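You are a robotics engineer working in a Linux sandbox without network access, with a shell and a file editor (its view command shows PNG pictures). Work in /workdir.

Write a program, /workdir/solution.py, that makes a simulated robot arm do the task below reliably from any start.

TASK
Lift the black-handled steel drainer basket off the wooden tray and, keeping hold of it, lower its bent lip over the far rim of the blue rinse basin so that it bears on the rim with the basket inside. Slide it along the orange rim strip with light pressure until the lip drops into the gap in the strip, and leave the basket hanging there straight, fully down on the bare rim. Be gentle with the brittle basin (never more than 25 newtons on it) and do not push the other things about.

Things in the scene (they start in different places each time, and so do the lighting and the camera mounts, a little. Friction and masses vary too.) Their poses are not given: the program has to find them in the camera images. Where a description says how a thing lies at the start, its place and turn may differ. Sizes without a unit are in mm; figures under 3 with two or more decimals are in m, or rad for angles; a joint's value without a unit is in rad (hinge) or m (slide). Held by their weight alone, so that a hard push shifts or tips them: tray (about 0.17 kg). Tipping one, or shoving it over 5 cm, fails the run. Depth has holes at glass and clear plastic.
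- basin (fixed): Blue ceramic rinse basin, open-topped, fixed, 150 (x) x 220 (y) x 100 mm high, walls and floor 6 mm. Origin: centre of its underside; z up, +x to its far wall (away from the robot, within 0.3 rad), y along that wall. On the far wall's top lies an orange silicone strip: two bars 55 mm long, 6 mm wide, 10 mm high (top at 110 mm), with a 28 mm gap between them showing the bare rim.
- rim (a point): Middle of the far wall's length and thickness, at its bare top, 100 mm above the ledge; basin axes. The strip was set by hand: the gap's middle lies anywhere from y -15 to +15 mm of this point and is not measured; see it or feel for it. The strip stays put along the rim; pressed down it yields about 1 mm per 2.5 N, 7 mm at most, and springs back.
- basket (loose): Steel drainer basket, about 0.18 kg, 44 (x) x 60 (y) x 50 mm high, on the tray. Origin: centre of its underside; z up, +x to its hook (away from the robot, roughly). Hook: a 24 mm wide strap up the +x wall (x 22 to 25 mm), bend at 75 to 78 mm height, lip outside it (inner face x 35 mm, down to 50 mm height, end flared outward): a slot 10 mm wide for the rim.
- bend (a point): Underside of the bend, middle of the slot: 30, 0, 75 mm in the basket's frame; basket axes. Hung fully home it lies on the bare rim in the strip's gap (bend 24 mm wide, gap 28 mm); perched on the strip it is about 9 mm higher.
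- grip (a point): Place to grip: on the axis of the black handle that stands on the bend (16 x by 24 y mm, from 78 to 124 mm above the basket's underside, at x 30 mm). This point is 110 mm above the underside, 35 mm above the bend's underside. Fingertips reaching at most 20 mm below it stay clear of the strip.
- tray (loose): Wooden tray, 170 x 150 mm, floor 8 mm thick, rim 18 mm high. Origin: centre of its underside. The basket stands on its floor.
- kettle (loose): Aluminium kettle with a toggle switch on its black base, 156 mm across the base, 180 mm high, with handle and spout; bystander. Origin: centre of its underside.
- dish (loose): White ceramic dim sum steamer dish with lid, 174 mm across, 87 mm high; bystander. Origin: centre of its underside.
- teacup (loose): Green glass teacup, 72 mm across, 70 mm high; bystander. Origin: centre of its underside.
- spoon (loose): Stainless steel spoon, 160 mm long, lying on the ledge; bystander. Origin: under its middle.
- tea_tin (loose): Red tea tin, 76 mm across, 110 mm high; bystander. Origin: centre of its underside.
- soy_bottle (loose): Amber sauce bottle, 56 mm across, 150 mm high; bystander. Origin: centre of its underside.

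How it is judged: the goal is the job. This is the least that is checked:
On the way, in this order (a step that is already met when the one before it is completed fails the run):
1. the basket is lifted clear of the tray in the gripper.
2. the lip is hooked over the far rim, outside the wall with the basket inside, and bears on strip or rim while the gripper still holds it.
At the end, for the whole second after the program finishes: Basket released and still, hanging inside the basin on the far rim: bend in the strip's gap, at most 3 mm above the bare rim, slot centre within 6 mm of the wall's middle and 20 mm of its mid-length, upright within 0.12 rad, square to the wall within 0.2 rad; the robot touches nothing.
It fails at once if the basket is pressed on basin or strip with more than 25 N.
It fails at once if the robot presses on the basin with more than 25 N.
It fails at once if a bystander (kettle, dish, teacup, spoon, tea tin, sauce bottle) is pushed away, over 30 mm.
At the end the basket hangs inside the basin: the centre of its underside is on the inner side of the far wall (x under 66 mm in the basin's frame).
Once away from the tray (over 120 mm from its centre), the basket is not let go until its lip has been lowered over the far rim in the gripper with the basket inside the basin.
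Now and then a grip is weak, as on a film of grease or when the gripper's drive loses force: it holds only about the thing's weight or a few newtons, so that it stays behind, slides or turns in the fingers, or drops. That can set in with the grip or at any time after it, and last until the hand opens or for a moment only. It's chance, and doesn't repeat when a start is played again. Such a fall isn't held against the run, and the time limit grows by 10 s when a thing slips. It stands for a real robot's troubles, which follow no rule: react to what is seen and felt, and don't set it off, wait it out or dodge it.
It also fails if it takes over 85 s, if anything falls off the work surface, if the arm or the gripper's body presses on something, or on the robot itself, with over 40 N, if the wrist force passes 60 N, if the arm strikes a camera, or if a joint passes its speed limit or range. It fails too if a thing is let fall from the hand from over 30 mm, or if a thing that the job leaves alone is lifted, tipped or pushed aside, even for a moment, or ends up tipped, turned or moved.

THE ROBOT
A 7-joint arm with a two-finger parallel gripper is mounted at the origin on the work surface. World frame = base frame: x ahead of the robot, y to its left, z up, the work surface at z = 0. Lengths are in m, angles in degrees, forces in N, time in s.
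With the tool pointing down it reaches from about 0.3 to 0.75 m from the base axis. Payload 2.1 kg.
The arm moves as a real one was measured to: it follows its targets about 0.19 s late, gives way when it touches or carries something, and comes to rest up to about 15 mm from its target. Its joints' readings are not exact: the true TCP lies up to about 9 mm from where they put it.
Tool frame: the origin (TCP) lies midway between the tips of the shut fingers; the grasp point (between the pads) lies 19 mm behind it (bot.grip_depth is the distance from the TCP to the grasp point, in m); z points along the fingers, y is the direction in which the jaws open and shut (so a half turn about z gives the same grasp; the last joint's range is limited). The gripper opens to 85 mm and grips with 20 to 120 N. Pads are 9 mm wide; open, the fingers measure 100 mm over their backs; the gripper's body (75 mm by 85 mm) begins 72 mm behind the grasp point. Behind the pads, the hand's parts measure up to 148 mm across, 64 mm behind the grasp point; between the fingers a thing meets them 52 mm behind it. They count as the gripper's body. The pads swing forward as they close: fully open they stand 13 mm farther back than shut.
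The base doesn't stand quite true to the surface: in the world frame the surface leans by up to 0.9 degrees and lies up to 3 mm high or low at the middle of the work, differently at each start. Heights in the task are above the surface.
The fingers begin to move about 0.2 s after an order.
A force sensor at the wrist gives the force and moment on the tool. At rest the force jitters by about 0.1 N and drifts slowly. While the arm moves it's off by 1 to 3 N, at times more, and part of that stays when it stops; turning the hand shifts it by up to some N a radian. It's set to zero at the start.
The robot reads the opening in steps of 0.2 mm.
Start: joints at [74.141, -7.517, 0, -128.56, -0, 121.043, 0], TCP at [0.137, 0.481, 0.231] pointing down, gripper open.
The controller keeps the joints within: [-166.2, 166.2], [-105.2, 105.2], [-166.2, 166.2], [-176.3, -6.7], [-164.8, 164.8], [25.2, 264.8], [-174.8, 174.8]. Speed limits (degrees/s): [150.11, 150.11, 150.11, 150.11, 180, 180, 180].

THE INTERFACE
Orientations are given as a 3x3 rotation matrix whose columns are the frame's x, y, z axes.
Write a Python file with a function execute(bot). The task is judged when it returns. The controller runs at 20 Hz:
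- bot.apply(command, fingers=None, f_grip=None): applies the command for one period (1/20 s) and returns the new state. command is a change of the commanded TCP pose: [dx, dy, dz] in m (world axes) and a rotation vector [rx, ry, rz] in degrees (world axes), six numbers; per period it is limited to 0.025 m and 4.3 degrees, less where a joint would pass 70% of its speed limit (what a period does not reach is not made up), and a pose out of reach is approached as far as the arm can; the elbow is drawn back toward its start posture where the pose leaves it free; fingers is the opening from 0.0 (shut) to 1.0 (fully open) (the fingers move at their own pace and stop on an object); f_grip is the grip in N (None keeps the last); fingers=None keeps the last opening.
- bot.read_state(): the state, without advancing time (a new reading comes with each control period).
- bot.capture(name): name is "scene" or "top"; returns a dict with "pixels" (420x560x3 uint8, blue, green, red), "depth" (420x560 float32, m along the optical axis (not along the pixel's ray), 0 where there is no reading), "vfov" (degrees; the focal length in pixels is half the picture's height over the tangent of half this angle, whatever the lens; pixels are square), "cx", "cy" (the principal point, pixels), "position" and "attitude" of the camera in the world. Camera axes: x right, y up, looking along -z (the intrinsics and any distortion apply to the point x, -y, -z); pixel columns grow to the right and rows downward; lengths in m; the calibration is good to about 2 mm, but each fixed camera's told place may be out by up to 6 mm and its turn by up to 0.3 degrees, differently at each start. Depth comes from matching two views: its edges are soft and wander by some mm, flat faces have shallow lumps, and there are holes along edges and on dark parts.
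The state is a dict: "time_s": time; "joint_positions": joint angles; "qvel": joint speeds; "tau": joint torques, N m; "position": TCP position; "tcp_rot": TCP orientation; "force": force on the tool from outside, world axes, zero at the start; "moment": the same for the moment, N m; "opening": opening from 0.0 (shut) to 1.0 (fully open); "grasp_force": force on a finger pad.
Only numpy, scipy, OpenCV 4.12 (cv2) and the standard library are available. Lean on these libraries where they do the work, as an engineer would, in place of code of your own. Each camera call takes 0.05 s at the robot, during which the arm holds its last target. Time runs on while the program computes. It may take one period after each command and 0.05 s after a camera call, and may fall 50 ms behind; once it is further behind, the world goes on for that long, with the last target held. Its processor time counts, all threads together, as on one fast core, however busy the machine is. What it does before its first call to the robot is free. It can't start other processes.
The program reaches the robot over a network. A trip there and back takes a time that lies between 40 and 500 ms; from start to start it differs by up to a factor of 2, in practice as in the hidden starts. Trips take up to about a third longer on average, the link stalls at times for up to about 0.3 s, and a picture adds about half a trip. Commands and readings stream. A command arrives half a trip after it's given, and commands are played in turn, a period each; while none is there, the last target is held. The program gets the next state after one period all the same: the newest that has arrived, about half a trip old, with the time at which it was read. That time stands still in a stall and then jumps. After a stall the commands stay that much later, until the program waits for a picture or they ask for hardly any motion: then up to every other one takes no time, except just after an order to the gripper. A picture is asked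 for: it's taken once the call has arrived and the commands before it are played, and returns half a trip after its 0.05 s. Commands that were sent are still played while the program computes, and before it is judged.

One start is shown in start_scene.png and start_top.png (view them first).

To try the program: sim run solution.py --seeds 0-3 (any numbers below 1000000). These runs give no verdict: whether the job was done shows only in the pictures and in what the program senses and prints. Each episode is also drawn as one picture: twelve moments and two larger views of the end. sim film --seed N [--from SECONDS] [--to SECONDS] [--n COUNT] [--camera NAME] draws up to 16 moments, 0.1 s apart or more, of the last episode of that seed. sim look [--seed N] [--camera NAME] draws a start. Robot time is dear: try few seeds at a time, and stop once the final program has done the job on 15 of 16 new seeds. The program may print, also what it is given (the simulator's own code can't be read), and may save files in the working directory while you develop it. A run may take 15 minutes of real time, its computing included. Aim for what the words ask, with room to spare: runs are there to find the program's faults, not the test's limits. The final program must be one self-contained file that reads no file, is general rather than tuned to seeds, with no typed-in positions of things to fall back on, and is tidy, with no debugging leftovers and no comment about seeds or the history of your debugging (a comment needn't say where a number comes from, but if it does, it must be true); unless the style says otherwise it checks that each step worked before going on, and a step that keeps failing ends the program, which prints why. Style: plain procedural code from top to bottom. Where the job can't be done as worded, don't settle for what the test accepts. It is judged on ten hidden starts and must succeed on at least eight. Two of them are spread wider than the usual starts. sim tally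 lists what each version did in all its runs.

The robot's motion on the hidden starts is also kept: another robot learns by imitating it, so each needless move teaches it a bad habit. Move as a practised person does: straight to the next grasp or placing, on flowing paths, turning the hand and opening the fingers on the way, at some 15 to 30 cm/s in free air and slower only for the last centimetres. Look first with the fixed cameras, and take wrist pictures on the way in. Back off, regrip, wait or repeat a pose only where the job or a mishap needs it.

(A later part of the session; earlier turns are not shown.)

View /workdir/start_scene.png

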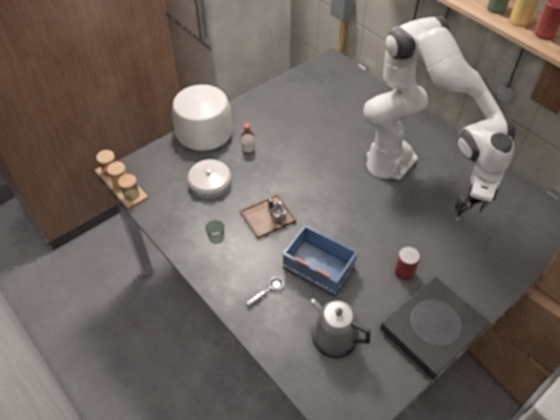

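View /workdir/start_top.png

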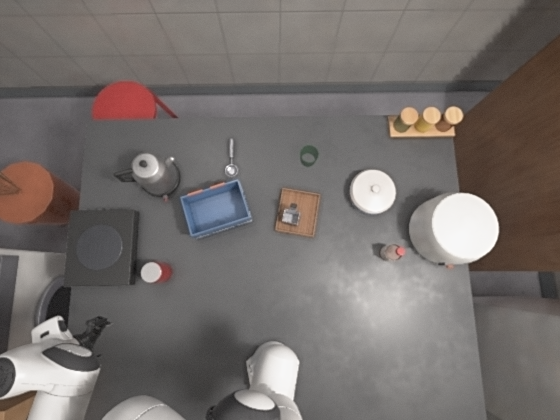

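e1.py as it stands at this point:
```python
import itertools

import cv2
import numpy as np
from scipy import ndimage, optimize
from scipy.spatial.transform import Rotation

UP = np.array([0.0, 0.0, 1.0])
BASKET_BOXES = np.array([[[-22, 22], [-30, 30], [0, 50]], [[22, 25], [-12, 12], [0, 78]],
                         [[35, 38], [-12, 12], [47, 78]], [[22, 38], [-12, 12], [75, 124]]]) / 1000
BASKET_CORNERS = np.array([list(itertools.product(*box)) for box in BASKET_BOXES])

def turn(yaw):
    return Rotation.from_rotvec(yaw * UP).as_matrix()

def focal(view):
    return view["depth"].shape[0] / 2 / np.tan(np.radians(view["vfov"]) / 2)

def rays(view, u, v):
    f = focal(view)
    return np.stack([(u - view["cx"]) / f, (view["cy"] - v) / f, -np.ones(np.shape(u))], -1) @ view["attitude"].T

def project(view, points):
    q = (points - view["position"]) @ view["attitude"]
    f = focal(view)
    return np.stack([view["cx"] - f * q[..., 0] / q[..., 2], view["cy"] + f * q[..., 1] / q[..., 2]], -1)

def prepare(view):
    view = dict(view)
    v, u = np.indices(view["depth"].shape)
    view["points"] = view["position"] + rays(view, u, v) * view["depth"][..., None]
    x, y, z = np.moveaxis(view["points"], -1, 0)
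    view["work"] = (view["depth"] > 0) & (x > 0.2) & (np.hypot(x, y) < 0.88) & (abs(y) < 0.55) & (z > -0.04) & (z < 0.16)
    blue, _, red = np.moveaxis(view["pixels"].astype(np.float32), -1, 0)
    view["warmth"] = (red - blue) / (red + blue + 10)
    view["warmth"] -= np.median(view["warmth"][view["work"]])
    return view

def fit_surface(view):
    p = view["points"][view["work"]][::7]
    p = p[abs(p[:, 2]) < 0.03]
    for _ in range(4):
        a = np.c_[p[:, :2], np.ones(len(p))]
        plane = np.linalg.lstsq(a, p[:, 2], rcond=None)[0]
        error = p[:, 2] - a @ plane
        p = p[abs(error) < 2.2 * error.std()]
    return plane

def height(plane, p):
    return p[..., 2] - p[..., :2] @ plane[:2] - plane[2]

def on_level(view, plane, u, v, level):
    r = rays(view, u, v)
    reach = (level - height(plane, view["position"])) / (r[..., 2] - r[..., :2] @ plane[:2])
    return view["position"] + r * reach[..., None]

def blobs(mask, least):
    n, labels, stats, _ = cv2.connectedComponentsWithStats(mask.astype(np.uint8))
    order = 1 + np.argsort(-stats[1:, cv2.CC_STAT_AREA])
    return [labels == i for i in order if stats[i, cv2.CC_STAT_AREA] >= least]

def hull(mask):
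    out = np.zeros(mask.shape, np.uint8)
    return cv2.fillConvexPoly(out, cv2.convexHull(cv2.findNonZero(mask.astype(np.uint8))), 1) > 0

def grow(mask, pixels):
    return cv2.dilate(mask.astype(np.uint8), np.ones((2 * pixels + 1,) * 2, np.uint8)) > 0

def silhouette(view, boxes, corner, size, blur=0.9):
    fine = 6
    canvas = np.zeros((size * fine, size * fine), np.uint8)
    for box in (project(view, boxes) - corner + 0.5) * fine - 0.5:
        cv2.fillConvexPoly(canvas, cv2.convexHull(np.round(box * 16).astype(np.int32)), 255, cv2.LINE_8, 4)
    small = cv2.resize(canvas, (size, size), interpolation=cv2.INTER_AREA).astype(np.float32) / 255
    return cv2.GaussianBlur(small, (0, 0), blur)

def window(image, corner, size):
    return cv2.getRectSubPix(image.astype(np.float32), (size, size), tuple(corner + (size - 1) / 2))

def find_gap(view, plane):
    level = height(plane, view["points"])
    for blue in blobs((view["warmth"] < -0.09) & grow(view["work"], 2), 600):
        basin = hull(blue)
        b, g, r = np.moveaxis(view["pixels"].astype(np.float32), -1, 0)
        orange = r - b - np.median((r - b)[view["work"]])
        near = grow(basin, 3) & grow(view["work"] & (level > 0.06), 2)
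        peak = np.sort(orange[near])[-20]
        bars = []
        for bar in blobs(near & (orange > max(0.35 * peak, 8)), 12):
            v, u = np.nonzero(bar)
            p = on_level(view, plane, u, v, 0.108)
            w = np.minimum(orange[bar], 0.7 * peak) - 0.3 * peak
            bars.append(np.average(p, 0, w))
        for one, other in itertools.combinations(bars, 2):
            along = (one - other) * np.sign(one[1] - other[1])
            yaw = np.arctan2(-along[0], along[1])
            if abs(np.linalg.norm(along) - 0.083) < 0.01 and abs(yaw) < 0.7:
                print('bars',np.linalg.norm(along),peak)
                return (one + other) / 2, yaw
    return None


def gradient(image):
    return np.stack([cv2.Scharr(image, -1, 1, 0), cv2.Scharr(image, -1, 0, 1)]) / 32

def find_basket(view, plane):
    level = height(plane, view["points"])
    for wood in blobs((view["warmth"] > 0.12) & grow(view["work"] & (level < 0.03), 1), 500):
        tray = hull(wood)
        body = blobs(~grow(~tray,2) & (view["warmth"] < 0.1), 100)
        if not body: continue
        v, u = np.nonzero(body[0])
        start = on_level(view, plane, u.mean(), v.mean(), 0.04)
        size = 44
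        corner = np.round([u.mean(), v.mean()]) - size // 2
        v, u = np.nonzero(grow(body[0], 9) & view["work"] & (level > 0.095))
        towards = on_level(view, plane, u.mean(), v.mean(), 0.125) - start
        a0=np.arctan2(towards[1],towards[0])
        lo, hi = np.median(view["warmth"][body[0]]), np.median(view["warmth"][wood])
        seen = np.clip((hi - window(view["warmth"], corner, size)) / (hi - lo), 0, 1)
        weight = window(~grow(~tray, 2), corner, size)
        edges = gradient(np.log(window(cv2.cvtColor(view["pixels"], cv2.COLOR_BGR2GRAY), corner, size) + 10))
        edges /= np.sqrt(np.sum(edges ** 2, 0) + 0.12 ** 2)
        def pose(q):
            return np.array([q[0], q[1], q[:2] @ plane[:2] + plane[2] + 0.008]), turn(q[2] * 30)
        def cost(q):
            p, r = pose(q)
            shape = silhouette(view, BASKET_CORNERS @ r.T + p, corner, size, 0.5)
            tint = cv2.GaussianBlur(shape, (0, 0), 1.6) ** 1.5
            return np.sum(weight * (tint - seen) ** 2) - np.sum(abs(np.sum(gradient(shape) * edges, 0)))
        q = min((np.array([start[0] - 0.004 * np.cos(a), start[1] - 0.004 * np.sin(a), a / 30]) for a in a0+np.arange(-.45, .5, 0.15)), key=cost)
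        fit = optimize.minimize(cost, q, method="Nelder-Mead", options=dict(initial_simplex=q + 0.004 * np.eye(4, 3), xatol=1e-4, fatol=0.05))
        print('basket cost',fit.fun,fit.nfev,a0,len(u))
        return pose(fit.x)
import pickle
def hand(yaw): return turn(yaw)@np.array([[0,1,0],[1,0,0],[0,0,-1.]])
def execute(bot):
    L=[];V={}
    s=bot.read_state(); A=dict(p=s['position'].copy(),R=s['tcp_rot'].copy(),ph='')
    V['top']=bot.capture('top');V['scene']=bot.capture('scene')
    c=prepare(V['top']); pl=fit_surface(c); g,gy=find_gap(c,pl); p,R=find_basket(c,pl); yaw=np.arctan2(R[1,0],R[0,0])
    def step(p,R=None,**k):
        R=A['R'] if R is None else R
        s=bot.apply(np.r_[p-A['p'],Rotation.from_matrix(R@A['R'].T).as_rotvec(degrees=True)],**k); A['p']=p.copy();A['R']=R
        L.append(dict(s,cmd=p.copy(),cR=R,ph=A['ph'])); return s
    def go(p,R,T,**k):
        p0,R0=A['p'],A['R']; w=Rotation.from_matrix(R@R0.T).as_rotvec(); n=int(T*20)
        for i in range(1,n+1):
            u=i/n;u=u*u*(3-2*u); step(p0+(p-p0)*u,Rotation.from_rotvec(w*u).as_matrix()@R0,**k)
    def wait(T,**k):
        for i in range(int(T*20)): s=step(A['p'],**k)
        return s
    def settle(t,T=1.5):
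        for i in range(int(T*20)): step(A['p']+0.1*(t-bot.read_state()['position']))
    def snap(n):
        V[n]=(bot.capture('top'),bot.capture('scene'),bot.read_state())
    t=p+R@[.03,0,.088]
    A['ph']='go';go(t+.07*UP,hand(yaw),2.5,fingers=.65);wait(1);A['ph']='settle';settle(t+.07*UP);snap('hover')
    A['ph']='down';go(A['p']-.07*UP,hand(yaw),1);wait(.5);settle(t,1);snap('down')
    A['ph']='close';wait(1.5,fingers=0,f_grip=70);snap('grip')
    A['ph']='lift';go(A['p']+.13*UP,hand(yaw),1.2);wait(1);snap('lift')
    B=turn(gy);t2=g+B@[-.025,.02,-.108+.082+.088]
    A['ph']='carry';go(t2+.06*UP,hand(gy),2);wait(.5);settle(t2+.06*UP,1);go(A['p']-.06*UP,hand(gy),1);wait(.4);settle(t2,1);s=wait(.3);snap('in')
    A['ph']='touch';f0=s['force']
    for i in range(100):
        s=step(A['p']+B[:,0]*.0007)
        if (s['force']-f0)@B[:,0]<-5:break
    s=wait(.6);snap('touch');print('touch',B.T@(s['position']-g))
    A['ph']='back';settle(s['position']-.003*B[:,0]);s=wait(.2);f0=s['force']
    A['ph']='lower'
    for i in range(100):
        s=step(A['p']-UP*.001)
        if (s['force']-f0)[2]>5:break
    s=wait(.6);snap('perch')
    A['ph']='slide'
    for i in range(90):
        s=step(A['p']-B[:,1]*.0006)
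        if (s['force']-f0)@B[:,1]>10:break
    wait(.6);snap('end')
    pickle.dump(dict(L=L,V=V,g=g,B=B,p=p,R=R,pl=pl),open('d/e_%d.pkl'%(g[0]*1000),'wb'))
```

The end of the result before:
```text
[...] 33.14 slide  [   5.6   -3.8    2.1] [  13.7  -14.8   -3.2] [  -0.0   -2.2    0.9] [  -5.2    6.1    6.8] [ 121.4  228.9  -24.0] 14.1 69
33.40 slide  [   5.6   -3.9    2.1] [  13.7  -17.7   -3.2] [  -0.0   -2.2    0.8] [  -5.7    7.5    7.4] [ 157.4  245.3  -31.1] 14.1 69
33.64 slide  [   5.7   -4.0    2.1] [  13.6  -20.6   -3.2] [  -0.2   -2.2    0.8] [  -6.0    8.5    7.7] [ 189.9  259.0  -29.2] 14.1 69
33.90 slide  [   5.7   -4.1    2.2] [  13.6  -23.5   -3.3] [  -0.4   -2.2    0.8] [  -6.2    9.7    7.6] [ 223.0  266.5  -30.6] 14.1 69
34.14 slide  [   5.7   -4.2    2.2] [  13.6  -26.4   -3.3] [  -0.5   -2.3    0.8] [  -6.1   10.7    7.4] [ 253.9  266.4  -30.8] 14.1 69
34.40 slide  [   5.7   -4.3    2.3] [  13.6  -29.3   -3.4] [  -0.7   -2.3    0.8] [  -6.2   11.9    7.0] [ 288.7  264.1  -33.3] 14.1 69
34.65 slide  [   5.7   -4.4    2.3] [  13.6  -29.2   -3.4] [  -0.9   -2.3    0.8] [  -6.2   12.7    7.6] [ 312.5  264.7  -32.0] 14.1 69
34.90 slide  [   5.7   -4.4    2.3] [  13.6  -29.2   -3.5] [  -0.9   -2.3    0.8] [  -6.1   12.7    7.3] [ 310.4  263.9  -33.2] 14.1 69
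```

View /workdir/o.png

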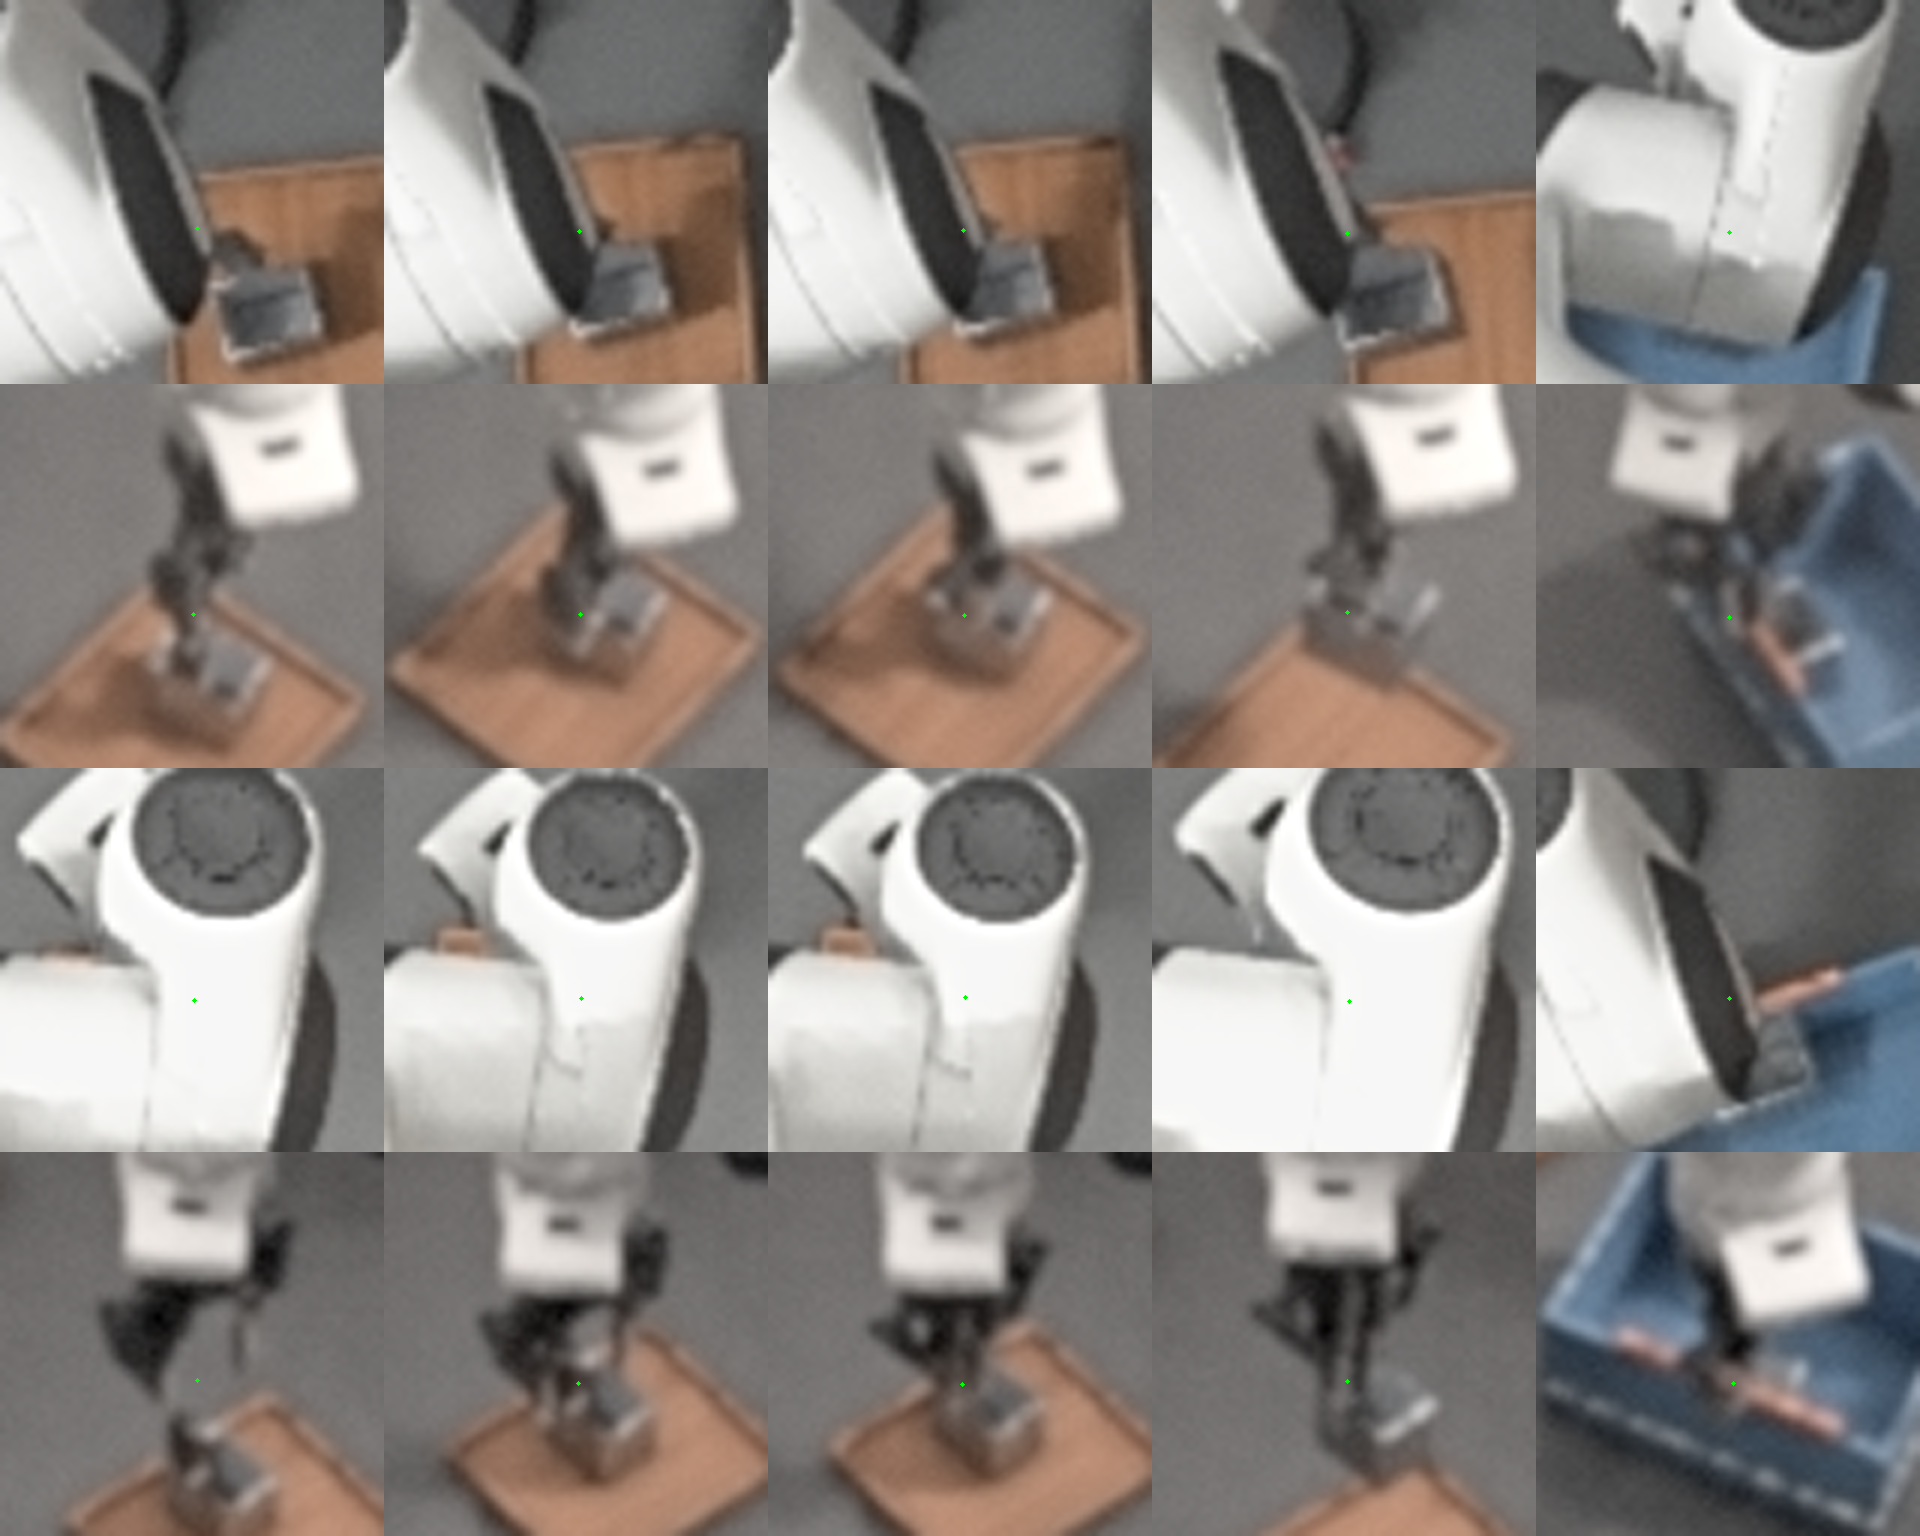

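```bash
cd /workdir; python3 - <<'E'
s=open('e1.py').read()
s=s[:s.index("    A['ph']='go'")]+'''
    go(t+.07*UP,hand(yaw),2.5,fingers=.7);wait(.5);snap('hover')
    go(t,hand(yaw),.8);wait(.4);snap('down')
    wait(.8,fingers=0,f_grip=60);go(A['p']+.012*UP,A['R'],.3);wait(.3);go(A['p']-.014*UP,A['R'],.3);s1=wait(.4);wait(.5,fingers=.8)
    go(t,hand(yaw+np.pi/2),1.5);wait(.4)
    wait(.8,fingers=0,f_grip=60);go(A['p']+.012*UP,A['R'],.3);wait(.3);go(A['p']-.014*UP,A['R'],.3);s2=wait(.4);wait(.5,fingers=.8)
    go(t+.13*UP,A['R'],.7);go(np.array([.25,.45 if p[1]<.1 else -.1,.3]),A['R'],1.5);wait(.4);snap('after')
    p2,R2=find_basket(prepare(V['after'][0]),pl);h=p2+R2@[.03,0,0]
    print('OFF',((h-s1['position'])@R)[0]*1e3,((h-s2['position'])@R)[1]*1e3,s1['opening']*85,s2['opening']*85,s1['grasp_force'],s2['grasp_force'])
    pickle.dump(dict(L=L,V=V,g=g,B=R,p=p,R=R,pl=pl,h=h,s1=s1,s2=s2),open('d/c_%d.pkl'%(g[0]*10000),'wb'))
'''
open('e2.py','w').write(s)
E
time sim run e2.py --seeds 0-11 | grep -E "seed|OFF|rror"
```

```text
seed 0: ran (16.76 s)
    OFF 2.905030233066065 11.32625425018902 15.479156908665104 23.50538641686183 14.97829556465149 57.428358939104186
seed 1: ran (16.61 s)
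    OFF -5.843625351475657 10.54901248854258 14.33255269320843 25.607494145199063 58.93174604903152 59.27308221509293
seed 2: ran (16.62 s, 0.05 s of it while the program computed)
    OFF -0.11300895843386669 8.130655563292752 14.523653395784544 23.314285714285717 58.43418557572761 57.71324872119294
seed 3: ran (16.81 s)
    OFF -1.7403613441120043 2.9791017382565017 14.523653395784544 22.358782201405152 57.78165588970296 60.311062151122314
seed 4: ran (16.81 s, 0.05 s of it while the program computed)
    OFF -10.780080440587486 3.615639575028584 14.523653395784544 22.740983606557375 58.02059286653275 57.98046812321985
seed 5: ran (16.97 s, 0.05 s of it while the program computed)
    OFF -3.5821376464608154 5.992641572353122 14.33255269320843 22.740983606557375 58.96803780269693 58.188745848679204
seed 6: ran (17.22 s)
    OFF -10.11561799285028 3.786682753839057 15.09695550351288 22.167681498829037 56.05546560288076 60.30714861362867
seed 7: ran (16.65 s)
    OFF -0.8765155977128557 4.69848252452777 14.523653395784544 25.416393442622947 58.518146879487176 55.997499717168466
seed 8: ran (16.63 s, 0.05 s of it while the program computed)
    OFF -2.719576263698165 3.041084824798283 14.714754098360656 23.314285714285717 57.13957662920022 56.238141845065
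seed 9: ran (16.41 s)
    OFF 0.6843225797478378 9.753518753573223 14.141451990632318 24.46088992974239 59.4725356378342 55.93338568309264
seed 10: ran (16.68 s)
    OFF -2.6086495173064264 10.620830693521924 14.33255269320843 24.6519906323185 58.91304320372001 56.06252710993431
seed 11: ran (16.92 s)
    OFF -8.557402915083319 8.722823876211061 15.670257611241219 22.740983606557375 13.47222849726677 58.8673564712019
seed 0 drawn, picture: /workdir/pics/film_22_0.png
seed 1 drawn, picture: /workdir/pics/film_22_1.png
seed 2 drawn, picture: /workdir/pics/film_22_2.png
seed 3 drawn, picture: /workdir/pics/film_22_3.png
seed 4 drawn, picture: /workdir/pics/film_22_4.png
seed 5 drawn, picture: /workdir/pics/film_22_5.png
seed 6 drawn, picture: /workdir/pics/film_22_6.png
seed 7 drawn, picture: /workdir/pics/film_22_7.png
seed 8 drawn, picture: /workdir/pics/film_22_8.png
seed 9 drawn, picture: /workdir/pics/film_22_9.png
seed 10 drawn, picture: /workdir/pics/film_22_10.png
seed 11 drawn, picture: /workdir/pics/film_22_11.png

real	1m15.916s
user	0m0.038s
sys	0m0.007s
```

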